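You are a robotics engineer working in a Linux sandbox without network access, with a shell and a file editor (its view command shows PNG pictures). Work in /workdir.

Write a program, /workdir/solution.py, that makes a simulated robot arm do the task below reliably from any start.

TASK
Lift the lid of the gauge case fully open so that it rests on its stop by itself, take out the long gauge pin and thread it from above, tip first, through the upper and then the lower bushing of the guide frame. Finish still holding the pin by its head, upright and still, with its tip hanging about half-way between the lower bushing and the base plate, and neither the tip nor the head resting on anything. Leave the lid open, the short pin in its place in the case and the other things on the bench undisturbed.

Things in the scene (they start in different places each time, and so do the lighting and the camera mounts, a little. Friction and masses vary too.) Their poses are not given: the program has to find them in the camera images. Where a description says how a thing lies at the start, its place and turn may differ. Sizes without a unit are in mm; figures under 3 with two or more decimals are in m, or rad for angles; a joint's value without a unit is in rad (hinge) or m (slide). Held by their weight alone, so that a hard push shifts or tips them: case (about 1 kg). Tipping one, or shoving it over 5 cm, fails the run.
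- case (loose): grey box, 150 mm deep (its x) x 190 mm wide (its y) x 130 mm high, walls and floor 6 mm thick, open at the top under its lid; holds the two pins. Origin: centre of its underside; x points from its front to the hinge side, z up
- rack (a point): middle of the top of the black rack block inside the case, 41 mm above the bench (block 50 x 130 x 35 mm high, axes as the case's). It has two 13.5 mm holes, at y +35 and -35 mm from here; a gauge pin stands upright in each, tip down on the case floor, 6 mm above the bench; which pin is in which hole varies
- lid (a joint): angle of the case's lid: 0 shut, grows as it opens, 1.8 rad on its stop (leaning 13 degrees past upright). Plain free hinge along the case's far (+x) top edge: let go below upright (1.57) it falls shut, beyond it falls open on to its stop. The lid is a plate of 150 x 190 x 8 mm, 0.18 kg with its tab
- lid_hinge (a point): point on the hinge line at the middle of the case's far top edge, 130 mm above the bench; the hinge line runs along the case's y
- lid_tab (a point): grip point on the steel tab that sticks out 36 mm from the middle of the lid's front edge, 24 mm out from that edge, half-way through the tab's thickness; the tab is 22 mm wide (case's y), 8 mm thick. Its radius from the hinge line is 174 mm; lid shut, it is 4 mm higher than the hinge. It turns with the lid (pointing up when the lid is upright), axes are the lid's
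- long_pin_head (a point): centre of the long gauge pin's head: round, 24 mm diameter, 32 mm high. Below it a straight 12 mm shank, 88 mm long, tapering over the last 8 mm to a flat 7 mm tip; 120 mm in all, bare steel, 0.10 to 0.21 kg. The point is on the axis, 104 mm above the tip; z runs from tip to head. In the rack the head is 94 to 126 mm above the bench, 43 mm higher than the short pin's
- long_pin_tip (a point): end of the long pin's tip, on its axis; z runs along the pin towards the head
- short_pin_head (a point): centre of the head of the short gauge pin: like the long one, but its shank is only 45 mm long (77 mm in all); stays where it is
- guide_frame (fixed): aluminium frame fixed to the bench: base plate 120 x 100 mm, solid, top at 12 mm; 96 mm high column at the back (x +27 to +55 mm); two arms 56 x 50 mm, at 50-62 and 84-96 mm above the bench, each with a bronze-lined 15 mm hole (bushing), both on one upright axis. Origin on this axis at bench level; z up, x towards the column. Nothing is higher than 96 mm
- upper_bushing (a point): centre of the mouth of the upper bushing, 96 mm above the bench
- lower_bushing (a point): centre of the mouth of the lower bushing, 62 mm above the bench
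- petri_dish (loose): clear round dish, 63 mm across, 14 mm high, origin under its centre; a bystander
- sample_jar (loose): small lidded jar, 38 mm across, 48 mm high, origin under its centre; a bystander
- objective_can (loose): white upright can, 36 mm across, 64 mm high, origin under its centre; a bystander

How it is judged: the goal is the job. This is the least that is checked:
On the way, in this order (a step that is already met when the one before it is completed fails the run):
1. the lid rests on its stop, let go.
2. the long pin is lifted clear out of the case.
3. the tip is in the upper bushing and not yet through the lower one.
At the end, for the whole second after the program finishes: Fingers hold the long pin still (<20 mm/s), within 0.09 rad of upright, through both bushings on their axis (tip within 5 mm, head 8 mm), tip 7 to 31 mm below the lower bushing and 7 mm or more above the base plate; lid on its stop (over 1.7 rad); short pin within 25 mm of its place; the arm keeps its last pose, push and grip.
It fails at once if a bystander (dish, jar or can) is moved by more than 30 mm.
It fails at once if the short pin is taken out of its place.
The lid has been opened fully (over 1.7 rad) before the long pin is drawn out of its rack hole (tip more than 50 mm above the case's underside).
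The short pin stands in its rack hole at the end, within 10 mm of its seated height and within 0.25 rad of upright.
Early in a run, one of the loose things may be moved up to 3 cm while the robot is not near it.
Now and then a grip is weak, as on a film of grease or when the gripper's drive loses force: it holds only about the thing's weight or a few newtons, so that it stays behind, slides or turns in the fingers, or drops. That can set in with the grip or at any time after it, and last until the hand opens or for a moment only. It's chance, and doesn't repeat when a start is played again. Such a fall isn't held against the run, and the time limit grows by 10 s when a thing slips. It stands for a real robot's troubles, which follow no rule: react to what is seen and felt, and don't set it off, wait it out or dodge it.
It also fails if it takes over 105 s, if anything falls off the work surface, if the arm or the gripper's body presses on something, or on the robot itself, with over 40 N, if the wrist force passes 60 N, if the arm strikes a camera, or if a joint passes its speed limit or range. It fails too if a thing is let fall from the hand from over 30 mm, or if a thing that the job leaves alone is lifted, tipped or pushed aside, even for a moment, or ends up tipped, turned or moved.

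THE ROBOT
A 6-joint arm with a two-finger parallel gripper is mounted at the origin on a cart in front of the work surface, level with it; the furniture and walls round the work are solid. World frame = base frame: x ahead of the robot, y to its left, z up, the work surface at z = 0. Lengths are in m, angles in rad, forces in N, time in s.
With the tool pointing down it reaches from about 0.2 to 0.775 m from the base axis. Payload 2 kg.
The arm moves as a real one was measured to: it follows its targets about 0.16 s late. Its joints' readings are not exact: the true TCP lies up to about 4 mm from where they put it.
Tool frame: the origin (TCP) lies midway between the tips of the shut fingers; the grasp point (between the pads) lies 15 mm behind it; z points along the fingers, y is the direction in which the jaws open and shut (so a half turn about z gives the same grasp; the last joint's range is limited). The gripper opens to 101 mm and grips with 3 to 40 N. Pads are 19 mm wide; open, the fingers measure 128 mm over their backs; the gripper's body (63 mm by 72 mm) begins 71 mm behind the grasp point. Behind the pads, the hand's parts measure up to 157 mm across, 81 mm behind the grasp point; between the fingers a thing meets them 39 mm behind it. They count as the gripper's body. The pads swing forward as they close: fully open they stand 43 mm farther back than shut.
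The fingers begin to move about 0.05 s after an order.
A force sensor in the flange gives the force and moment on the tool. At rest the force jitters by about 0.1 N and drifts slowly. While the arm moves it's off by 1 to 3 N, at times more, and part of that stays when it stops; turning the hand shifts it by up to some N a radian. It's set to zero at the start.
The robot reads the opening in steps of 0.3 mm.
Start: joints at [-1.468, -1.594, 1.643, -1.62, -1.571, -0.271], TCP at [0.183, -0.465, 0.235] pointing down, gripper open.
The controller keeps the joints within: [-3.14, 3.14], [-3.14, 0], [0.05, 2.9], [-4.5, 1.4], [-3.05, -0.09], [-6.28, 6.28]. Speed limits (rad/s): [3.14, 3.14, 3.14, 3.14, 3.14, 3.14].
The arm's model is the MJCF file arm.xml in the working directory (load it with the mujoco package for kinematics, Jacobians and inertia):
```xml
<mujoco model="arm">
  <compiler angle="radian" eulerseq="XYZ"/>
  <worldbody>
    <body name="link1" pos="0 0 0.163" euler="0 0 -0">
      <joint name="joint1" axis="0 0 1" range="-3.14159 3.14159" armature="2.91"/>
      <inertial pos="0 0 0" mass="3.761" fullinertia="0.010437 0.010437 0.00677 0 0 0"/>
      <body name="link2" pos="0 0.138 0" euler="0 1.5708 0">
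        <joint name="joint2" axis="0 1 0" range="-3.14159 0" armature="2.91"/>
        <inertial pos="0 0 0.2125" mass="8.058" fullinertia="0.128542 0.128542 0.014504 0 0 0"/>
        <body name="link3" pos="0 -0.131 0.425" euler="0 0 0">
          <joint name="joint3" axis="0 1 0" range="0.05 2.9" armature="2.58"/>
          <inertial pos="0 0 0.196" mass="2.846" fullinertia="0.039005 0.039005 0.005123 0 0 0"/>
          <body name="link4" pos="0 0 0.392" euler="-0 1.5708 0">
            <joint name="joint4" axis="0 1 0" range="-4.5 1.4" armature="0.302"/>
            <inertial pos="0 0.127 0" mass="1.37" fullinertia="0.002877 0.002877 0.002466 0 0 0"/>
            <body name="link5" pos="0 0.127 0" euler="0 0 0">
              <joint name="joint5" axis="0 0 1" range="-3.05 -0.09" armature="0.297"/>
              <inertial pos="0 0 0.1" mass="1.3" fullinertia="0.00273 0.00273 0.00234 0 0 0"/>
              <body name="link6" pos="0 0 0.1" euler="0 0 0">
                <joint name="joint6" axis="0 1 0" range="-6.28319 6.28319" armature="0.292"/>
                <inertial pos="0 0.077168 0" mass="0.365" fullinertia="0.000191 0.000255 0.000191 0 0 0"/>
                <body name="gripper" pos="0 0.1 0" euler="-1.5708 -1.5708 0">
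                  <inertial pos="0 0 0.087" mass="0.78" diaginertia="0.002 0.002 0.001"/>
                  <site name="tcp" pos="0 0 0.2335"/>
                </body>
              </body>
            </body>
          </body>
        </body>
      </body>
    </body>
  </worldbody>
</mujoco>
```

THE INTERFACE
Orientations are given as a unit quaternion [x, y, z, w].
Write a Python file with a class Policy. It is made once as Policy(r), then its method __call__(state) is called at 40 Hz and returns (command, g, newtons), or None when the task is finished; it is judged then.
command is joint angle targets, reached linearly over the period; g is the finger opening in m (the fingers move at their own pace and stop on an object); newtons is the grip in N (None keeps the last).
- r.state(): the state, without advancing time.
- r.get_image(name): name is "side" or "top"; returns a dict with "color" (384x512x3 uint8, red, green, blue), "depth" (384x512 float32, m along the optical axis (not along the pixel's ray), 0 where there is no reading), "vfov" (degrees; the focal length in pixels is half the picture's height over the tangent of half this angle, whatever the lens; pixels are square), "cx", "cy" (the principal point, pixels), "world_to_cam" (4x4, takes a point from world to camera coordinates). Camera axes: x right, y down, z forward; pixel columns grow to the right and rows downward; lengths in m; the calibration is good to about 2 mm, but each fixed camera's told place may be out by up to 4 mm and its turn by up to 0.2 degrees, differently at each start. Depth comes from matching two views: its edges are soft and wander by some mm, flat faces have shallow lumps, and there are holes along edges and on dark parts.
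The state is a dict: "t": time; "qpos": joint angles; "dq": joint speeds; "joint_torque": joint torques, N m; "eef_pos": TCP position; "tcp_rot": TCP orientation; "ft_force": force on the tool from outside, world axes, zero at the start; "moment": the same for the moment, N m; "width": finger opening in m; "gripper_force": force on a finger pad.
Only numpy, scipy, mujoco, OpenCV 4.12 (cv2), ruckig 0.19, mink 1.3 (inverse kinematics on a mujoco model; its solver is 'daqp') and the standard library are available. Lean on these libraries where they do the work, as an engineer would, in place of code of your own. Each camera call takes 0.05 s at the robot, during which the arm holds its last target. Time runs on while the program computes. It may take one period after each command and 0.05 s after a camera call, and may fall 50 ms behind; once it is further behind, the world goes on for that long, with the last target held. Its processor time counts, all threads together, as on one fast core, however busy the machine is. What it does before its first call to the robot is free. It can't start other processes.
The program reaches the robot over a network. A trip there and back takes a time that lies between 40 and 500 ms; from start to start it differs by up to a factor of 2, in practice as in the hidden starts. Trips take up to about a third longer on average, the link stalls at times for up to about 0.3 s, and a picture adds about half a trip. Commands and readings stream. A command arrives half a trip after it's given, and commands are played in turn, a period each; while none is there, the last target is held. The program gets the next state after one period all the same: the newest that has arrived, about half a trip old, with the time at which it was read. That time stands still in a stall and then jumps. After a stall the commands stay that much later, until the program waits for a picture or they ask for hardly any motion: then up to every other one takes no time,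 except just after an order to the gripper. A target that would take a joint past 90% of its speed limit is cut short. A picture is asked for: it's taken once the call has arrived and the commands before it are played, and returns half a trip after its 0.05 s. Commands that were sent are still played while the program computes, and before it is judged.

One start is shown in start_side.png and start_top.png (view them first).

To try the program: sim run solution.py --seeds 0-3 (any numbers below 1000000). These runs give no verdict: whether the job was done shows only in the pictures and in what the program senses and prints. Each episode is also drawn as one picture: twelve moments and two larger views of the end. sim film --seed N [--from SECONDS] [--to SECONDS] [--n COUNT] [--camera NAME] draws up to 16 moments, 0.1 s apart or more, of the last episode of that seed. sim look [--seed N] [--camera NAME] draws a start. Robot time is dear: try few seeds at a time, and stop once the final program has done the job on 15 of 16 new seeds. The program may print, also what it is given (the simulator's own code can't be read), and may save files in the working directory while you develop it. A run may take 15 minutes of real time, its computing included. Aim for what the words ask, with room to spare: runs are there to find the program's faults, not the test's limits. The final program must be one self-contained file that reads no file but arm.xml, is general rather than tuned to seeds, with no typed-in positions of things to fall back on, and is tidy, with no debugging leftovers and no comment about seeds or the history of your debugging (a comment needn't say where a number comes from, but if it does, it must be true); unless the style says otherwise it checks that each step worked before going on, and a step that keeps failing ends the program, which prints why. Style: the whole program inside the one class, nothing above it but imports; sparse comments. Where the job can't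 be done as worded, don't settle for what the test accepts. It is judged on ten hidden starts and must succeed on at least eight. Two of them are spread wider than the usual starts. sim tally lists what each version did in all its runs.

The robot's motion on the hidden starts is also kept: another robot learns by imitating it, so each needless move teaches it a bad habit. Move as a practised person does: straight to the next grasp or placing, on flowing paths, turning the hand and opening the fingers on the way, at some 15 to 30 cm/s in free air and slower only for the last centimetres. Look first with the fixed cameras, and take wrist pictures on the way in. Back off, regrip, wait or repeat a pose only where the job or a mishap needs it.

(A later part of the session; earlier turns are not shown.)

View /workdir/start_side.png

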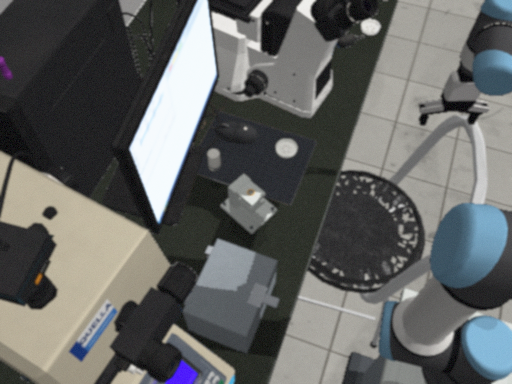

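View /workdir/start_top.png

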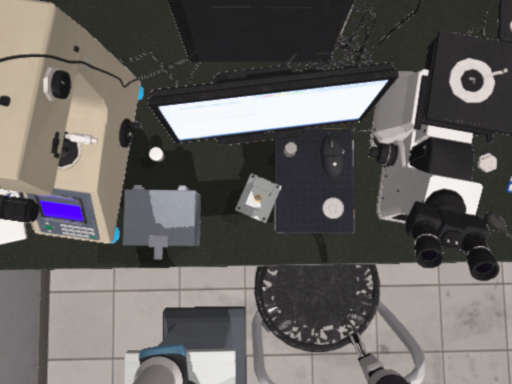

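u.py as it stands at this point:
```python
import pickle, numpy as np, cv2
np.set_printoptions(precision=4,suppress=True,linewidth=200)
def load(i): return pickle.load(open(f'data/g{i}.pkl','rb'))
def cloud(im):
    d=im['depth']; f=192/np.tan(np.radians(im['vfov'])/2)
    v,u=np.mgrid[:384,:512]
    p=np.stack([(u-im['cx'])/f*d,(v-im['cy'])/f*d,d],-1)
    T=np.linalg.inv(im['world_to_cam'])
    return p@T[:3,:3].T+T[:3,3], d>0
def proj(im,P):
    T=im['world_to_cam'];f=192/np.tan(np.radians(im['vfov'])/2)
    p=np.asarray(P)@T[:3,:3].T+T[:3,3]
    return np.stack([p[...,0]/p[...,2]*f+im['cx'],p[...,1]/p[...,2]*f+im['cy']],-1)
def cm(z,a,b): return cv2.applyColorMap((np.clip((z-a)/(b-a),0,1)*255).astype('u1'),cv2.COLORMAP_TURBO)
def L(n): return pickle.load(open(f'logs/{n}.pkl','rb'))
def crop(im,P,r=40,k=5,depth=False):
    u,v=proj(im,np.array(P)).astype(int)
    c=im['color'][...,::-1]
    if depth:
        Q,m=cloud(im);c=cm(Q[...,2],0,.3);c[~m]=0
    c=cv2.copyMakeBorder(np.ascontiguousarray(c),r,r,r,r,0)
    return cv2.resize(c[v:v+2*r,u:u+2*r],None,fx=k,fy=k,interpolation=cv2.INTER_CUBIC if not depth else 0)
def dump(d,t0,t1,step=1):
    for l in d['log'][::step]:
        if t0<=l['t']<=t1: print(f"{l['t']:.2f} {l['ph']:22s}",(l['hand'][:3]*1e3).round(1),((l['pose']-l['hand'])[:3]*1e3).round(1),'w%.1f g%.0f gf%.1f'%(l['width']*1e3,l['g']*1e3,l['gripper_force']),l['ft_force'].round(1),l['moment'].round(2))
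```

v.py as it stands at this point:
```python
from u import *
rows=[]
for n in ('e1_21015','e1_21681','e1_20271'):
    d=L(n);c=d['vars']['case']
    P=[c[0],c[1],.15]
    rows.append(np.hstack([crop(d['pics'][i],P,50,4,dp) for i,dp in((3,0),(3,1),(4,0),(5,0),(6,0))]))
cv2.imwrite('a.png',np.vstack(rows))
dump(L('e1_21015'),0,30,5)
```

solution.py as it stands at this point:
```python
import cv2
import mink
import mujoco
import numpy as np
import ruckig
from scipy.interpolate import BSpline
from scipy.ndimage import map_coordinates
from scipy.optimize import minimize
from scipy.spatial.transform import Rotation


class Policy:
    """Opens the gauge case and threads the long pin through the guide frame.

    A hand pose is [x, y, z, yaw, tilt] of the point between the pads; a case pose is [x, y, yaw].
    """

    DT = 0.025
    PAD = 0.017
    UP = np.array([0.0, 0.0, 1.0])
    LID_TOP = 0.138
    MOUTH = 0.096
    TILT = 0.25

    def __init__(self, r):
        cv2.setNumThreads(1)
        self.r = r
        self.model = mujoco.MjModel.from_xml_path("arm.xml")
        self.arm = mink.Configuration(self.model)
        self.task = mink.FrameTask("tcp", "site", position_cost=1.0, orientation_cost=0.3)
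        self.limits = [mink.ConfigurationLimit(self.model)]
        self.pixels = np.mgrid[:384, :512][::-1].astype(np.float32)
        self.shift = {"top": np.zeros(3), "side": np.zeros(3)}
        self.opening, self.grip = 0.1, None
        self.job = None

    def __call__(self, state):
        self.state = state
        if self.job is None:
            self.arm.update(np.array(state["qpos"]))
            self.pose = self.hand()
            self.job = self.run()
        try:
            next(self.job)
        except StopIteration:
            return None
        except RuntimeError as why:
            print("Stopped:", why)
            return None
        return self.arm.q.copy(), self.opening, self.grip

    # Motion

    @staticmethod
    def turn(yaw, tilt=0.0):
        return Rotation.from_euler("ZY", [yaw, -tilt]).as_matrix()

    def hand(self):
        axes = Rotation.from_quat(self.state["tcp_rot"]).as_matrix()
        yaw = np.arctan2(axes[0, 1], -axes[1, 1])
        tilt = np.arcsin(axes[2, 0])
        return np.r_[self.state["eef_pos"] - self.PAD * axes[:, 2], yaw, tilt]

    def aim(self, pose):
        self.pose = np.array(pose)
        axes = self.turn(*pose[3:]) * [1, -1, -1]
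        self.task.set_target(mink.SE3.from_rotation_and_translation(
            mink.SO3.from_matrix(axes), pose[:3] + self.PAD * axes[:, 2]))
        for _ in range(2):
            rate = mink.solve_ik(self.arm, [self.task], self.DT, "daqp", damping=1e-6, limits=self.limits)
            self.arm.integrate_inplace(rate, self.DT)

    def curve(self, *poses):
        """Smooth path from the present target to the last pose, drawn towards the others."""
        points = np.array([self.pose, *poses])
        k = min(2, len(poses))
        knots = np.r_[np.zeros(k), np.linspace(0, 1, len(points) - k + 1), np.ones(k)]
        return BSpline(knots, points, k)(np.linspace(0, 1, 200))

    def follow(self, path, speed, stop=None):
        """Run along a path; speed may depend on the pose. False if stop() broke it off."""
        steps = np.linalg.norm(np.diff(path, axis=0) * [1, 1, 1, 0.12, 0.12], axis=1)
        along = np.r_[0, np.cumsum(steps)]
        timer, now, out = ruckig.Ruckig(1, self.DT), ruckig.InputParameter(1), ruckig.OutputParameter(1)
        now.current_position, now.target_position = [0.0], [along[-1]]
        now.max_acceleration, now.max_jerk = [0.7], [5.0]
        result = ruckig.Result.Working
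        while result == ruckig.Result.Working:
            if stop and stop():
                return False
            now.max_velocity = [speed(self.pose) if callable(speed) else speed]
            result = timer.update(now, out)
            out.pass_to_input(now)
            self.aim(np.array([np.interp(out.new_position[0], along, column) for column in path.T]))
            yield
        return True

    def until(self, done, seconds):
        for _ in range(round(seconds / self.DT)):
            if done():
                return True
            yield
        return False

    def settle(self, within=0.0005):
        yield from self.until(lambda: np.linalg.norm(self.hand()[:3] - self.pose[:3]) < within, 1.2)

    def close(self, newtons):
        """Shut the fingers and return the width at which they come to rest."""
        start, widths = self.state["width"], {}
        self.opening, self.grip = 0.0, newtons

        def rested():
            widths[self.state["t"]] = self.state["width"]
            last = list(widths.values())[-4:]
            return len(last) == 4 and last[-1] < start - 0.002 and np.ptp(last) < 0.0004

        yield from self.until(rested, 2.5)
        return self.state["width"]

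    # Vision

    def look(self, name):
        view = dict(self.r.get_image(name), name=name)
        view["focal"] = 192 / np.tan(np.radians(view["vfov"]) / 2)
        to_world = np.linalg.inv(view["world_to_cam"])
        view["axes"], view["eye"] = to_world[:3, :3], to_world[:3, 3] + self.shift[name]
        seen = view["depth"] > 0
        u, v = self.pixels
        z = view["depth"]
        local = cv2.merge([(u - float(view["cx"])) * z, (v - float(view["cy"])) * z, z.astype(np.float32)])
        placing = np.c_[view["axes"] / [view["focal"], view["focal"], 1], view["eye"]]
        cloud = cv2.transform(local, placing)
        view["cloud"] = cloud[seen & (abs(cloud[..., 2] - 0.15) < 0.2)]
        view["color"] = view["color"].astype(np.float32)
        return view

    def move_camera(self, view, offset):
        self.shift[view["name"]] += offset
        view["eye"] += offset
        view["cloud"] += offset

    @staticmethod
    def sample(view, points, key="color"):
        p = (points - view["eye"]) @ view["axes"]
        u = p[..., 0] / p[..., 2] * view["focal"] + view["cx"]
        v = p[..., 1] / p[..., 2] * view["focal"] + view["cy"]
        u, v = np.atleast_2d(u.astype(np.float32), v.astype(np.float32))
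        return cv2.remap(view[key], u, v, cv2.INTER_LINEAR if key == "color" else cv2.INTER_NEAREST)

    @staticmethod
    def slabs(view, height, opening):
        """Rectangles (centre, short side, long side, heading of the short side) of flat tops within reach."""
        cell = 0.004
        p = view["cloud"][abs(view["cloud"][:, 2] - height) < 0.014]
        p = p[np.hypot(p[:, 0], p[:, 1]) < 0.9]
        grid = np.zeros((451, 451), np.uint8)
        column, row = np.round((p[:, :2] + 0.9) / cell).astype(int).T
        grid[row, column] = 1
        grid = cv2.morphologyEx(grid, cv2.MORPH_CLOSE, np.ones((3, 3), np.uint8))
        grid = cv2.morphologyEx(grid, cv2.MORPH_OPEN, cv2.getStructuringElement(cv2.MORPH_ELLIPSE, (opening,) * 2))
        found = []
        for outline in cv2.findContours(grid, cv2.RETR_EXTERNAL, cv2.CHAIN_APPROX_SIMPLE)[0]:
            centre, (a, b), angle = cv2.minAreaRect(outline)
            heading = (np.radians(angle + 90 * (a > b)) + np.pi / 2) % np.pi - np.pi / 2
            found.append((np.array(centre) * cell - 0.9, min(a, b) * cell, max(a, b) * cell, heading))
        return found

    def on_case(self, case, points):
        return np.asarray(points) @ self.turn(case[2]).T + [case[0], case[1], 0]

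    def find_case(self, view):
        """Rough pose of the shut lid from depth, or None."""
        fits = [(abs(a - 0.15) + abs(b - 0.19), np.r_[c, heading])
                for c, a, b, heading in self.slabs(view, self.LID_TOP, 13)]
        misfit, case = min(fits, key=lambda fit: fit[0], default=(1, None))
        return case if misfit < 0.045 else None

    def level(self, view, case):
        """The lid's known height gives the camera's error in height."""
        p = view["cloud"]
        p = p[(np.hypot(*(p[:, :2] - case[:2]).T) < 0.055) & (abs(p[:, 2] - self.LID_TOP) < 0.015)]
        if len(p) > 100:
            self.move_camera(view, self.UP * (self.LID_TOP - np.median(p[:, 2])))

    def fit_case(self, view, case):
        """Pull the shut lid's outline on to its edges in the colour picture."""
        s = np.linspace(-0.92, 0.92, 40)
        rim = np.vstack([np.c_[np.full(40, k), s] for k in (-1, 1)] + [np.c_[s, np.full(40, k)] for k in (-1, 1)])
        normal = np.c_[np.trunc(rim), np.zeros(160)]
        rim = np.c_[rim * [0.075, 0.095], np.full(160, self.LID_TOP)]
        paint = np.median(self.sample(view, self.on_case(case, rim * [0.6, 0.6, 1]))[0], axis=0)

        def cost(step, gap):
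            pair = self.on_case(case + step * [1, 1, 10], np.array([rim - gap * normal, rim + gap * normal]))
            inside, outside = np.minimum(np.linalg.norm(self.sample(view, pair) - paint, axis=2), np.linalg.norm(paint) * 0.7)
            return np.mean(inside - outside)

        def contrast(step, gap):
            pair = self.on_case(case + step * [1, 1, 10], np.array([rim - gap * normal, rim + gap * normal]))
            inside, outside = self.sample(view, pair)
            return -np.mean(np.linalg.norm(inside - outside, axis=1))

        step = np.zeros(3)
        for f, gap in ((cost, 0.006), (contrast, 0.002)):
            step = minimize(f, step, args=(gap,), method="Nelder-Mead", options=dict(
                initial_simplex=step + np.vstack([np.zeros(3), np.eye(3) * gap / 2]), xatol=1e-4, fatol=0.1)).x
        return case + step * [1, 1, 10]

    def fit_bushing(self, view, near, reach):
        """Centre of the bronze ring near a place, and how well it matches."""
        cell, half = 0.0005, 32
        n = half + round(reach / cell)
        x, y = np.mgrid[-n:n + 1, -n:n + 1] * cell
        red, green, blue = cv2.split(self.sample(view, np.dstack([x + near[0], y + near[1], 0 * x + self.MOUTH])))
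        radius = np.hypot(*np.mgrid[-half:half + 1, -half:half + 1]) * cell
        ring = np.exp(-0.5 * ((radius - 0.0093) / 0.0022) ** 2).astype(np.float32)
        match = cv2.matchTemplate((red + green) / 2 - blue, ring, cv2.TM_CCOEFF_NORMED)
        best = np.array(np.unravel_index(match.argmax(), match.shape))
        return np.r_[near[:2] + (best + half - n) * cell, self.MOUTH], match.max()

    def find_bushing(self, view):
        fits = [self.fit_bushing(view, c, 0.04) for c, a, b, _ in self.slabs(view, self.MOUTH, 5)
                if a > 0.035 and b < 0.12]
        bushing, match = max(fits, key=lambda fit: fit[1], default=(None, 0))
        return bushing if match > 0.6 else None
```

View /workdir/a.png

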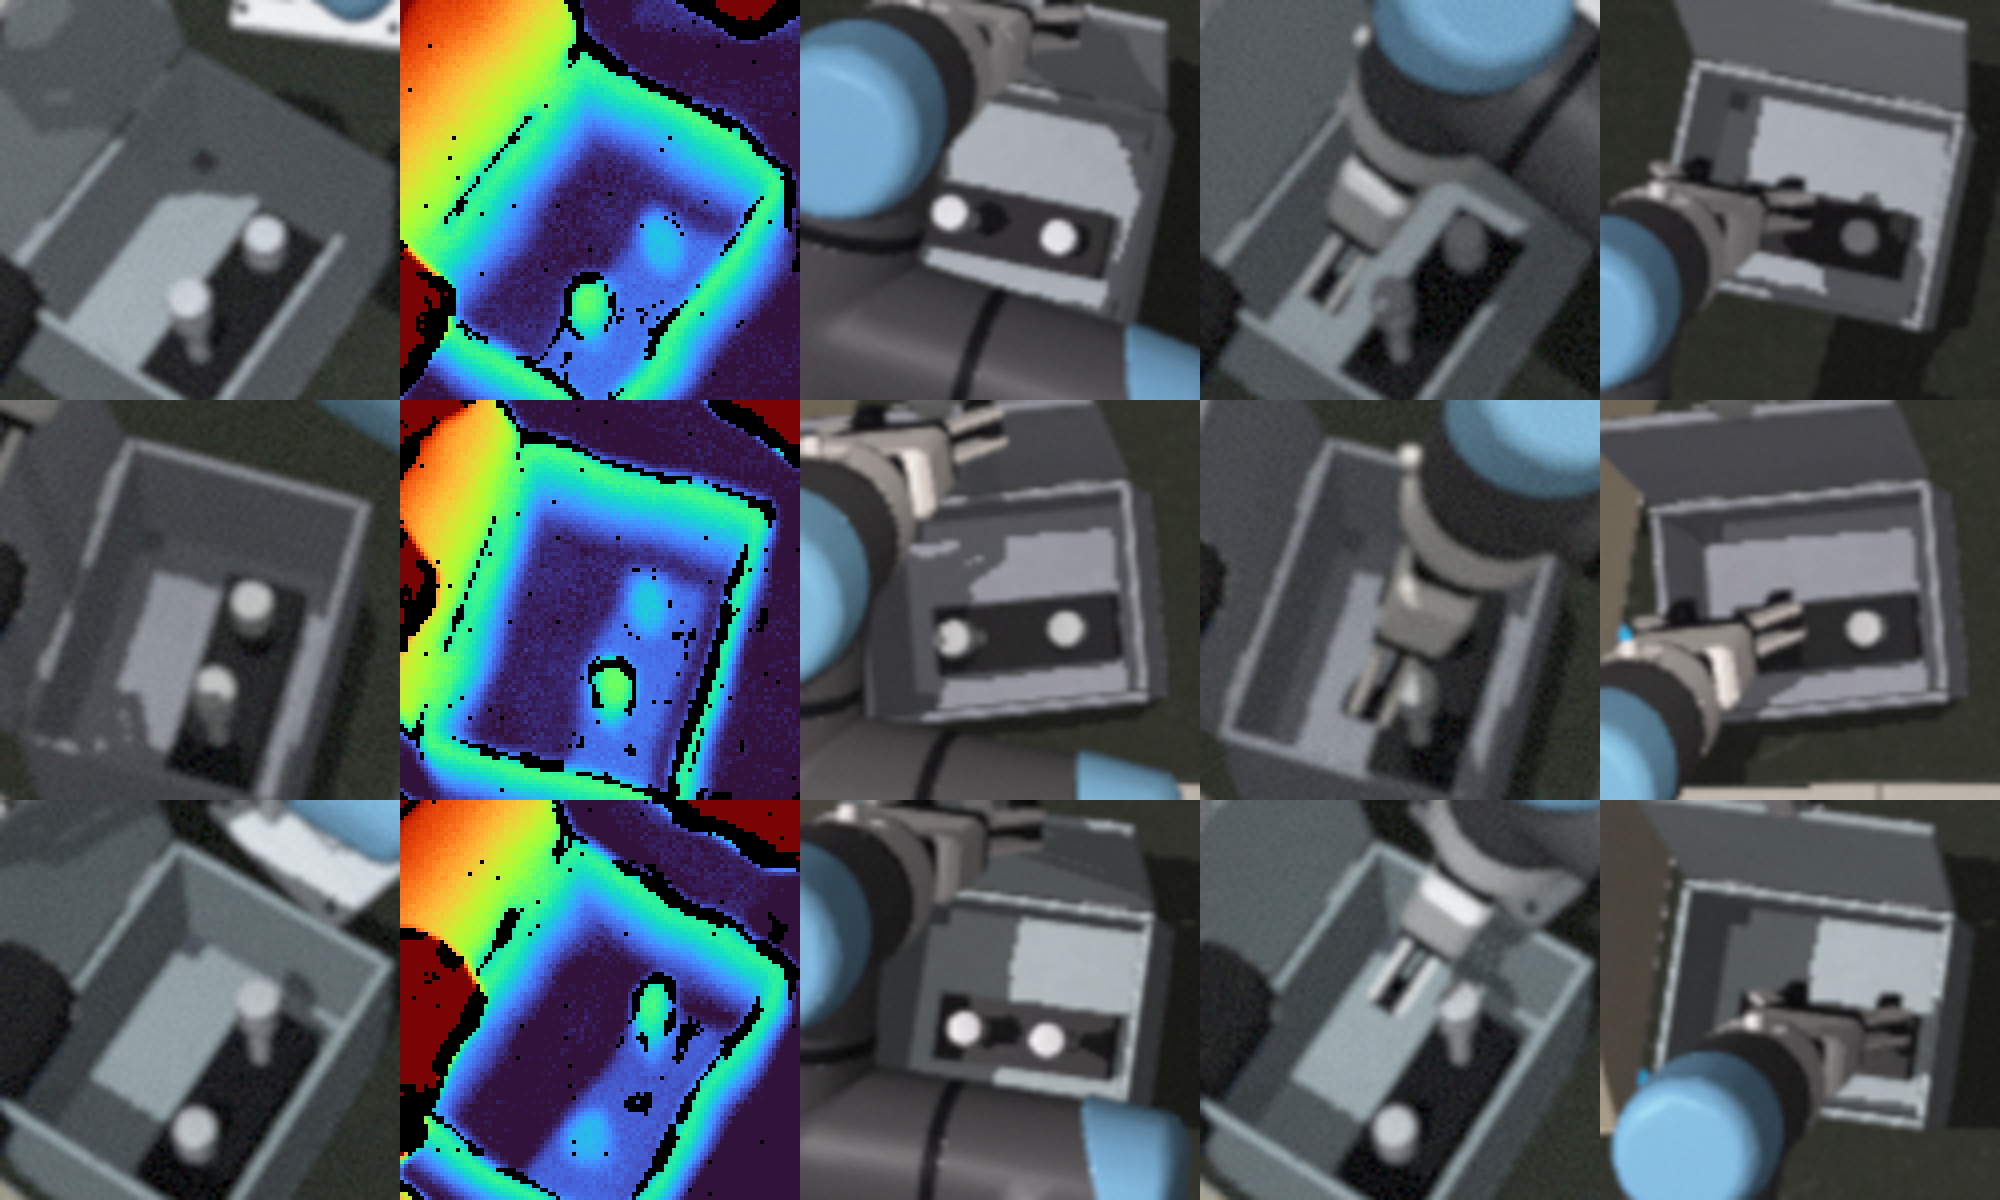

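```bash
cd /workdir; cat > v.py <<'E'
from u import *
rows=[]
for n in ('e1_21015','e1_21681'):
    d=L(n);P=d['vars']['bushing']+[0,0,.09]
    rows.append(np.hstack([crop(d['pics'][i],P,35,6,dp) for i,dp in((7,0),(7,1),(8,0),(9,0),(9,1))]))
cv2.imwrite('a.png',np.vstack(rows))
dump(L('e1_21681'),4.2,5.2,1)
dump(L('e1_20271'),4.6,5.4,1)
E
python v.py
```

View /workdir/a.png

```text
4.22 settle:106             [417.7  21.9 139.3] [ 2.9  0.3 -5.3] w49.9 g50 gf0.0 [-0.5  4.8  0.8] [-0.1   0.81  0.09]
4.24 settle:106             [418.3  22.  138. ] [ 2.3  0.2 -4. ] w49.9 g50 gf0.0 [-0.1  5.6  1.1] [-0.11  0.79  0.08]
4.26 settle:106             [418.7  22.  137.4] [ 1.9  0.2 -3.4] w49.9 g50 gf0.0 [-0.2  4.7  1.7] [-0.08  0.78  0.08]
4.28 settle:106             [419.1  22.1 136.5] [ 1.5  0.1 -2.5] w49.9 g50 gf0.0 [-0.7  6.1  1.3] [-0.09  0.8   0.1 ]
4.32 close:118              [419.6  22.2 135.6] [ 1.   0.1 -1.6] w49.9 g0 gf0.0 [-0.2  5.6  1.6] [-0.09  0.8   0.09]
4.34 close:118              [419.8  22.2 135.2] [ 0.8  0.  -1.2] w49.9 g0 gf0.0 [-1.1  5.8  1.4] [-0.1   0.82  0.11]
4.37 close:118              [420.   22.2 134.9] [ 0.6  0.  -0.9] w49.9 g0 gf0.0 [-1.   5.7  1.8] [-0.09  0.8   0.1 ]
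4.39 close:118              [420.2  22.2 134.6] [ 0.4  0.  -0.6] w49.9 g0 gf0.0 [-1.4  5.7  1.4] [-0.09  0.81  0.09]
4.42 close:118              [420.3  22.2 134.5] [ 0.3  0.  -0.5] w49.9 g0 gf0.0 [-1.   5.5  1.5] [-0.09  0.82  0.08]
4.44 close:118              [420.4  22.2 134.3] [ 0.2  0.  -0.3] w49.9 g0 gf0.0 [-1.1  5.3  1.4] [-0.08  0.81  0.09]
4.44 close:118              [420.4  22.2 134.3] [ 0.2  0.  -0.3] w49.9 g0 gf0.0 [-1.1  5.3  1.4] [-0.08  0.81  0.09]
4.47 close:118              [420.4  22.2 134.2] [ 0.2  0.  -0.2] w49.9 g0 gf0.0 [-1.1  5.5  1.1] [-0.09  0.79  0.08]
4.52 close:118              [420.5  22.2 134.1] [ 0.1 -0.  -0.1] w49.9 g0 gf0.0 [-0.8  5.2  1.2] [-0.09  0.8   0.08]
4.54 close:118              [420.5  22.2 134.1] [ 0.1 -0.  -0.1] w49.9 g0 gf0.0 [-1.2  5.3  1.1] [-0.09  0.81  0.09]
4.57 close:118              [420.6  22.2 134.1] [ 0.  -0.  -0.1] w48.1 g0 gf0.0 [-0.8  5.5  1. ] [-0.09  0.79  0.09]
4.59 close:118              [420.5  22.2 134. ] [ 0.1 -0.  -0. ] w45.1 g0 gf0.0 [-0.9  5.3  0.8] [-0.09  0.8   0.08]
4.62 close:118              [420.6  22.2 134. ] [ 0. -0. -0.] w41.9 g0 gf0.0 [-0.9  5.2  1.1] [-0.09  0.8   0.09]
4.64 close:118              [420.6  22.2 134. ] [ 0. -0. -0.] w38.7 g0 gf0.0 [-1.   5.2  1.3] [-0.09  0.81  0.08]
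4.67 close:118              [420.6  22.2 134. ] [ 0. -0. -0.] w35.5 g0 gf0.0 [-1.1  5.1  1.2] [-0.09  0.79  0.07]
4.69 close:118              [420.6  22.2 134. ] [ 0. -0. -0.] w32.3 g0 gf0.0 [-1.1  5.1  1.1] [-0.1   0.8   0.09]
4.72 close:118              [420.6  22.2 134. ] [ 0.  0. -0.] w29.1 g0 gf0.0 [-1.1  5.5  1.1] [-0.09  0.8   0.08]
4.74 close:118              [420.6  22.1 134.1] [-0.   0.2 -0.1] w26.2 g0 gf1.8 [-1.6  0.2  5. ] [-1.33  0.71 -0.62]
4.76 close:118              [420.7  21.9 134.2] [-0.1  0.3 -0.2] w24.0 g0 gf1.2 [-1.3  2.4  3.8] [-0.85  0.71 -0.33]
4.78 close:118              [420.7  21.9 134.3] [-0.1  0.3 -0.3] w21.9 g0 gf7.8 [-2.   6.5  5.9] [0.02 0.57 0.02]
4.80 close:118              [420.8  22.  134.3] [-0.1  0.2 -0.3] w21.9 g0 gf7.1 [-2.5  4.7  5.2] [-0.46  0.86 -0.21]
4.83 close:118              [420.8  22.  134.3] [-0.1  0.2 -0.3] w21.9 g0 gf7.1 [-2.2  4.5  4.9] [-0.47  0.78 -0.21]
4.86 run:250/follow:95      [420.8  22.  134.3] [-0.2  0.2 -0.3] w21.9 g0 gf7.0 [-2.3  4.4  5. ] [-0.46  0.76 -0.23]
4.88 run:250/follow:95      [420.7  22.  134.3] [-0.1  0.2 -0.2] w21.9 g0 gf7.0 [-2.3  4.2  4.7] [-0.47  0.78 -0.22]
4.90 run:250/follow:95      [420.7  22.  134.3] [-0.1  0.2  0.1] w21.9 g0 gf7.0 [-2.4  4.2  5.2] [-0.46  0.77 -0.23]
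4.92 run:250/follow:95      [420.8  22.  134.3] [-0.1  0.3  0.5] w21.9 g0 gf7.0 [-2.3  4.3  5. ] [-0.47  0.78 -0.23]
4.95 run:250/follow:95      [420.8  22.  134.3] [-0.1  0.2  1.3] w21.9 g0 gf7.0 [-2.1  4.1  5. ] [-0.46  0.78 -0.21]
4.97 run:250/follow:95      [420.7  22.  134.3] [-0.   0.3  2.5] w21.9 g0 gf7.0 [-2.3  4.1  5. ] [-0.47  0.77 -0.23]
5.02 run:250/follow:95      [420.8  22.  134.3] [0.  0.3 4.1] w21.9 g0 gf7.0 [-2.3  4.3  4.9] [-0.46  0.76 -0.21]
5.04 run:250/follow:95      [420.7  22.  134.3] [0.1 0.3 6.2] w21.9 g0 gf7.0 [-2.3  4.3  5.2] [-0.45  0.77 -0.23]
5.07 run:250/follow:95      [420.8  22.  134.3] [0.3 0.3 8.6] w21.9 g0 gf7.0 [-2.2  4.   5.1] [-0.47  0.78 -0.23]
5.09 run:250/follow:95      [420.7  22.  134.3] [ 0.5  0.3 11.6] w21.9 g0 gf7.0 [-2.3  4.2  5.1] [-0.47  0.78 -0.22]
5.12 run:250/follow:95      [420.8  22.  134.3] [ 0.9  0.3 14.9] w21.9 g0 gf7.0 [-2.   4.3  5.1] [-0.47  0.76 -0.22]
5.13 run:250/follow:95      [420.8  22.  134.3] [ 1.3  0.4 18.6] w21.9 g0 gf7.0 [-1.7  4.4  4.8] [-0.47  0.73 -0.22]
5.16 run:250/follow:95      [420.7  22.  134.3] [ 1.9  0.4 22.6] w21.9 g0 gf6.9 [-1.4  4.   4.1] [-0.5   0.68 -0.25]
5.18 run:250/follow:95      [420.7  22.  134.3] [ 2.7  0.4 26.8] w21.9 g0 gf6.8 [-0.3  4.2  2.8] [-0.57  0.57 -0.27]
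4.60 settle:106             [444.9  54.  153.4] [ 10.2  -1.6 -19.4] w49.9 g50 gf0.0 [0.  1.  0.8] [ 0.12  0.82 -0.02]
4.62 settle:106             [445.8  53.9 151.7] [  9.3  -1.5 -17.7] w49.9 g50 gf0.0 [0.  0.7 1.5] [ 0.11  0.82 -0.02]
4.64 settle:106             [447.1  53.7 149.2] [  8.   -1.3 -15.2] w49.9 g50 gf0.0 [0.  0.8 1.2] [ 0.12  0.81 -0.01]
4.67 settle:106             [448.3  53.5 146.8] [  6.8  -1.1 -12.8] w49.9 g50 gf0.0 [-0.1  1.6  1.2] [ 0.12  0.83 -0.02]
4.69 settle:106             [449.5  53.3 144.6] [  5.6  -0.9 -10.6] w49.9 g50 gf0.0 [-0.3  0.6  1.7] [ 0.11  0.82 -0.01]
4.73 settle:106             [451.1  53.  141.4] [ 4.  -0.6 -7.4] w49.9 g50 gf0.0 [0.9 1.4 1.2] [ 0.11  0.84 -0.  ]
4.76 settle:106             [452.   52.9 139.8] [ 3.1 -0.5 -5.8] w49.9 g50 gf0.0 [-0.1  1.7 -0.2] [ 0.13  0.82 -0.02]
4.78 settle:106             [452.7  52.8 138.5] [ 2.4 -0.4 -4.5] w49.9 g50 gf0.0 [ 0.3  1.4 -0.2] [ 0.11  0.82 -0.01]
4.81 settle:106             [453.2  52.7 137.3] [ 1.9 -0.3 -3.3] w49.9 g50 gf0.0 [ 0.5  2.1 -0.5] [ 0.1   0.83 -0.03]
4.83 settle:106             [453.5  52.6 136.7] [ 1.6 -0.2 -2.7] w49.9 g50 gf0.0 [-0.1  2.1 -0.2] [ 0.12  0.82 -0.01]
4.85 settle:106             [453.9  52.6 136. ] [ 1.2 -0.2 -2. ] w49.9 g50 gf0.0 [0.1 1.6 0.1] [ 0.1   0.84 -0.02]
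4.88 close:118              [454.2  52.5 135.5] [ 0.9 -0.1 -1.5] w49.9 g0 gf0.0 [0.4 0.8 0.6] [ 0.11  0.83 -0.02]
4.91 close:118              [454.5  52.5 135. ] [ 0.7 -0.1 -1. ] w49.9 g0 gf0.0 [-0.3  1.1  0.3] [ 0.11  0.84 -0.01]
4.93 close:118              [454.6  52.5 134.7] [ 0.5 -0.1 -0.7] w49.9 g0 gf0.0 [-0.5  1.1  0.6] [ 0.11  0.83 -0.02]
4.96 close:118              [454.7  52.4 134.5] [ 0.4 -0.  -0.5] w49.9 g0 gf0.0 [-0.7  1.1  0.3] [ 0.1   0.82 -0.  ]
4.98 close:118              [454.8  52.4 134.4] [ 0.3 -0.  -0.4] w49.9 g0 gf0.0 [-0.4  1.1  0. ] [ 0.1   0.83 -0.01]
5.01 close:118              [454.9  52.4 134.3] [ 0.2 -0.  -0.3] w49.9 g0 gf0.0 [-0.2  1.2  0.3] [ 0.1   0.83 -0.01]
5.03 close:118              [455.   52.4 134.2] [ 0.2 -0.  -0.2] w49.9 g0 gf0.0 [-0.8  1.7  0. ] [ 0.13  0.82 -0.03]
5.06 close:118              [455.   52.4 134.2] [ 0.1 -0.  -0.2] w49.9 g0 gf0.0 [-0.4  1.6  0.4] [ 0.12  0.83 -0.01]
5.08 close:118              [455.   52.4 134.1] [ 0.1 -0.  -0.1] w49.9 g0 gf0.0 [-0.2  1.4  0.3] [0.11 0.82 0.  ]
5.11 close:118              [455.1  52.4 134.1] [ 0.1 -0.  -0.1] w49.9 g0 gf0.0 [-0.1  1.1  0.3] [ 0.1   0.83 -0.03]
5.13 close:118              [455.1  52.4 134.1] [ 0.1 -0.  -0.1] w49.9 g0 gf0.0 [-0.4  1.3  0.4] [ 0.12  0.82 -0.  ]
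5.16 close:118              [455.1  52.4 134.1] [ 0.  -0.  -0.1] w49.9 g0 gf0.0 [-0.6  1.5  0.7] [ 0.11  0.83 -0.02]
5.18 close:118              [455.1  52.4 134. ] [ 0. -0. -0.] w48.9 g0 gf0.0 [-0.1  1.3  0.3] [ 0.11  0.8  -0.01]
5.21 close:118              [455.1  52.4 134. ] [ 0. -0. -0.] w45.9 g0 gf0.0 [-0.3  1.1  0.8] [ 0.11  0.82 -0.01]
5.23 close:118              [455.1  52.4 134. ] [ 0. -0. -0.] w43.0 g0 gf0.0 [-0.2  1.4  0.5] [ 0.11  0.83 -0.01]
5.26 close:118              [455.1  52.4 134. ] [ 0.  0. -0.] w39.8 g0 gf0.0 [-0.1  1.4  0.4] [ 0.12  0.81 -0.01]
5.28 close:118              [455.1  52.4 134. ] [ 0. -0. -0.] w37.6 g0 gf0.0 [-0.3  1.1  0.7] [ 0.11  0.82 -0.02]
5.28 close:118              [455.1  52.4 134. ] [ 0. -0. -0.] w36.6 g0 gf0.0 [-0.4  1.2  1. ] [ 0.11  0.82 -0.02]
5.31 close:118              [455.1  52.4 134. ] [ 0.  0. -0.] w33.4 g0 gf2.5 [-4.3 -4.7  2.7] [-1.65  1.38 -1.04]
5.33 close:118              [455.1  52.2 134.1] [-0.   0.2 -0.1] w30.4 g0 gf0.7 [-1.1 -0.4  1.5] [-0.35  0.87 -0.27]
5.38 close:118              [455.2  52.1 134.2] [-0.1  0.2 -0.2] w24.0 g0 gf1.0 [-1.6 -0.9  2.2] [-0.52  0.82 -0.38]
5.39 close:118              [455.2  52.1 134.2] [-0.1  0.3 -0.2] w23.0 g0 gf1.1 [-1.6 -0.9  2.4] [-0.54  0.82 -0.39]
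```

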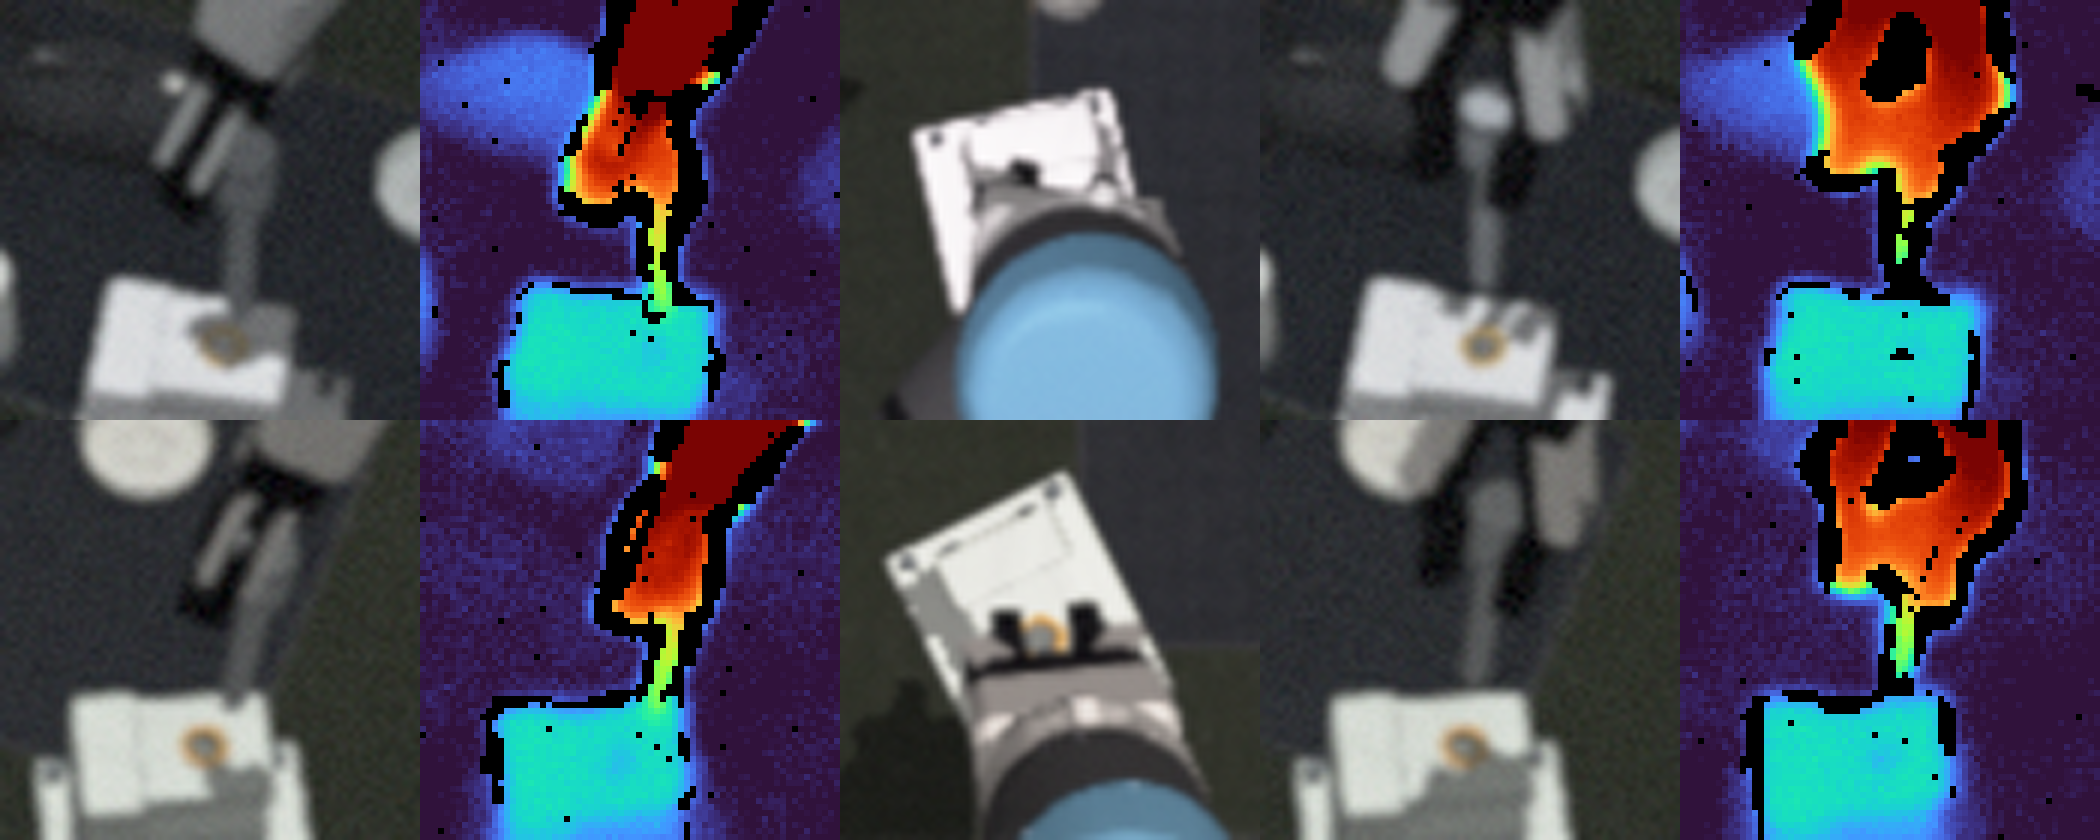

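```bash
cd /workdir; cp solution.py base.py; python - <<'E'
s=open('solution.py').read()
a=s.index('    def settle('); b=s.index('    # Vision')
s=s[:a]+'''    def pause(self, seconds):
        yield from self.until(lambda: False, seconds)

    def close(self, newtons, size):
        """Grip a thing of known size. Returns its offset along the jaws, felt at first touch; None if missed."""
        self.grip = newtons
        axes = self.turn(*self.pose[3:])
        seen = [self.state]
        for _ in range(100):
            self.opening = self.opening - 0.0015 if self.opening > size - 0.004 else 0.0
            yield
            if self.state["t"] > seen[-1]["t"]:
                seen.append(self.state)
            widths = [s["width"] for s in seen[-3:]]
            if self.opening == 0 and widths[-1] < size + 0.004 and np.ptp(widths) < 0.0004:
                break
        if abs(self.state["width"] - size) > 0.003:
            return None
        touch = next((i for i, s in enumerate(seen) if i and s["gripper_force"] > 0.2), len(seen) - 1)
        gap = (seen[touch - 1]["width"] + seen[touch]["width"]) / 2 - size
        side = (seen[touch]["moment"] - seen[touch - 1]["moment"]) @ axes[:, 0]
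        return np.sign(side) * max(gap, 0) / 2 * axes[:, 1]

'''+s[b:]
s+='''
    def lid_angle(self, views, case):
        """Angle of the lid if it is seen standing near its stop, else 0."""
        p = np.vstack([view["cloud"] for view in views])
        p = p[p[:, 2] > 0.16] - self.on_case(case, [0.075, 0, 0.13])
        x, y, z = cv2.transform(p[None], self.turn(-case[2]))[0].T
        on = (abs(y) < 0.08) & (z < 0.125) & (abs(x - 0.233 * z) < 0.02)
        return np.pi / 2 + np.arctan(np.polyfit(z[on], x[on], 1)[0]) if on.sum() > 250 else 0.0

    def fit_head(self, views, near):
        """Centre of the top of an upright pin's head: the bright disc near a rough place."""
        disc = lambda radius: 1 / (1 + np.exp((radius - 0.012) / 0.001))
        fits = [self.match(view, near, 0.008, disc, lambda red, green, blue: green) for view in views]
        good = [place for place, match in fits if match > 0.75 and np.linalg.norm(place - near) < 0.008]
        self.dbg = fits
        return np.mean(good, axis=0) if good else near

    def find_racked_pin(self, views, case):
        """Top of the long pin's head: the only thing inside the case that nearly reaches the rim."""
        p = np.vstack([view["cloud"] for view in views])
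        p = p[abs(p[:, 2] - 0.122) < 0.012]
        x, y, _ = cv2.transform(p[None] - self.on_case(case, [0, 0, 0]), self.turn(-case[2]))[0].T
        p = p[(abs(x) < 0.05) & (abs(y) < 0.065)]
        if len(p) < 15:
            return None
        crowd = np.linalg.norm(p[:, None, :2] - p[::3, :2], axis=2) < 0.014
        p = p[crowd[:, crowd.sum(axis=0).argmax()]]
        return self.fit_head(views, np.r_[p[:, :2].mean(axis=0), 0.126]) if len(p) >= 15 else None

    def tab(self, case, angle):
        c, s = np.cos(angle), np.sin(angle)
        p = self.on_case(case, [0.075 - 0.174 * c + 0.004 * s, 0, 0.13 + 0.174 * s + 0.004 * c])
        return np.r_[p, case[2], 0.5 - 0.05 * angle]
'''
a=s.index('    def fit_bushing('); b=s.index('    def find_bushing')
s=s[:a]+'''    def match(self, view, near, reach, pattern, shade):
        """Best place for a round pattern on the level plane through a rough place, and its correlation."""
        cell, half = 0.0005, 34
        n = half + round(reach / cell)
        x, y = np.mgrid[-n:n + 1, -n:n + 1] * cell
        picture = shade(*cv2.split(self.sample(view, np.dstack([x, y, 0 * x]) + near)))
        radius = np.hypot(*np.mgrid[-half:half + 1, -half:half + 1]) * cell
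        scores = cv2.matchTemplate(picture, pattern(radius).astype(np.float32), cv2.TM_CCOEFF_NORMED)
        best = np.array(np.unravel_index(scores.argmax(), scores.shape))
        return near + np.r_[(best + half - n) * cell, 0], scores.max()

    def fit_bushing(self, view, near, reach):
        return self.match(view, np.r_[near[:2], self.MOUTH], reach,
                          lambda radius: np.exp(-0.5 * ((radius - 0.0093) / 0.0022) ** 2),
                          lambda red, green, blue: (red + green) / 2 - blue)

'''+s[b:]
open('solution.py','w').write(s)
E
cat > v.py <<'E'
from u import *
from solution import Policy
class R:
    def get_image(s,n): return s.im
for n in ('e1_21015','e1_21681','e1_20271'):
    d=L(n);r=R();p=Policy(r);V=[]
    for i in (3,4):
        r.im=d['pics'][i];p.shift=r.im['shift'];V.append(p.look(r.im['name']))
    c=d['vars']['case']
    for vs in (V,V[:1],V[1:]):
        h=p.find_racked_pin(vs,c)
        print(n,p.lid_angle(vs,c),None if h is None else (h-p.on_case(c,[0,0,0]))@p.turn(c[2]),p.dbg)
E
python v.py
```

```text
e1_21015 1.7991927543435975 [-0.0174  0.0408  0.126 ] [(array([0.5653, 0.0122, 0.126 ]), np.float32(0.68509597)), (array([0.5618, 0.0107, 0.126 ]), np.float32(0.990014))]
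e1_21015 1.7959127194366582 [-0.0164  0.043   0.126 ] [(array([0.5652, 0.0122, 0.126 ]), np.float32(0.6851501))]
e1_21015 1.8071124069643707 [-0.0172  0.0411  0.126 ] [(array([0.562, 0.011, 0.126]), np.float32(0.98993033))]
e1_21681 1.8072700237676584 [-0.0182  0.037   0.126 ] [(array([0.4973, 0.0665, 0.126 ]), np.float32(0.75324225)), (array([0.4993, 0.064 , 0.126 ]), np.float32(0.9459475))]
e1_21681 1.7863967030325496 [-0.0191  0.0385  0.126 ] [(array([0.4973, 0.0667, 0.126 ]), np.float32(0.75315976))]
e1_21681 1.8362922283591923 [-0.0175  0.036   0.126 ] [(array([0.4991, 0.0644, 0.126 ]), np.float32(0.94602036))]
e1_20271 1.792028757450296 [-0.0168 -0.0282  0.126 ] [(array([0.5338, 0.0092, 0.126 ]), np.float32(0.7883374)), (array([0.5298, 0.0137, 0.126 ]), np.float32(0.99187))]
e1_20271 1.7741673484992255 [-0.0144 -0.0304  0.126 ] [(array([0.5338, 0.0089, 0.126 ]), np.float32(0.7887346))]
e1_20271 1.832319972929465 [-0.0191 -0.0262  0.126 ] [(array([0.5298, 0.0138, 0.126 ]), np.float32(0.99238557))]
```

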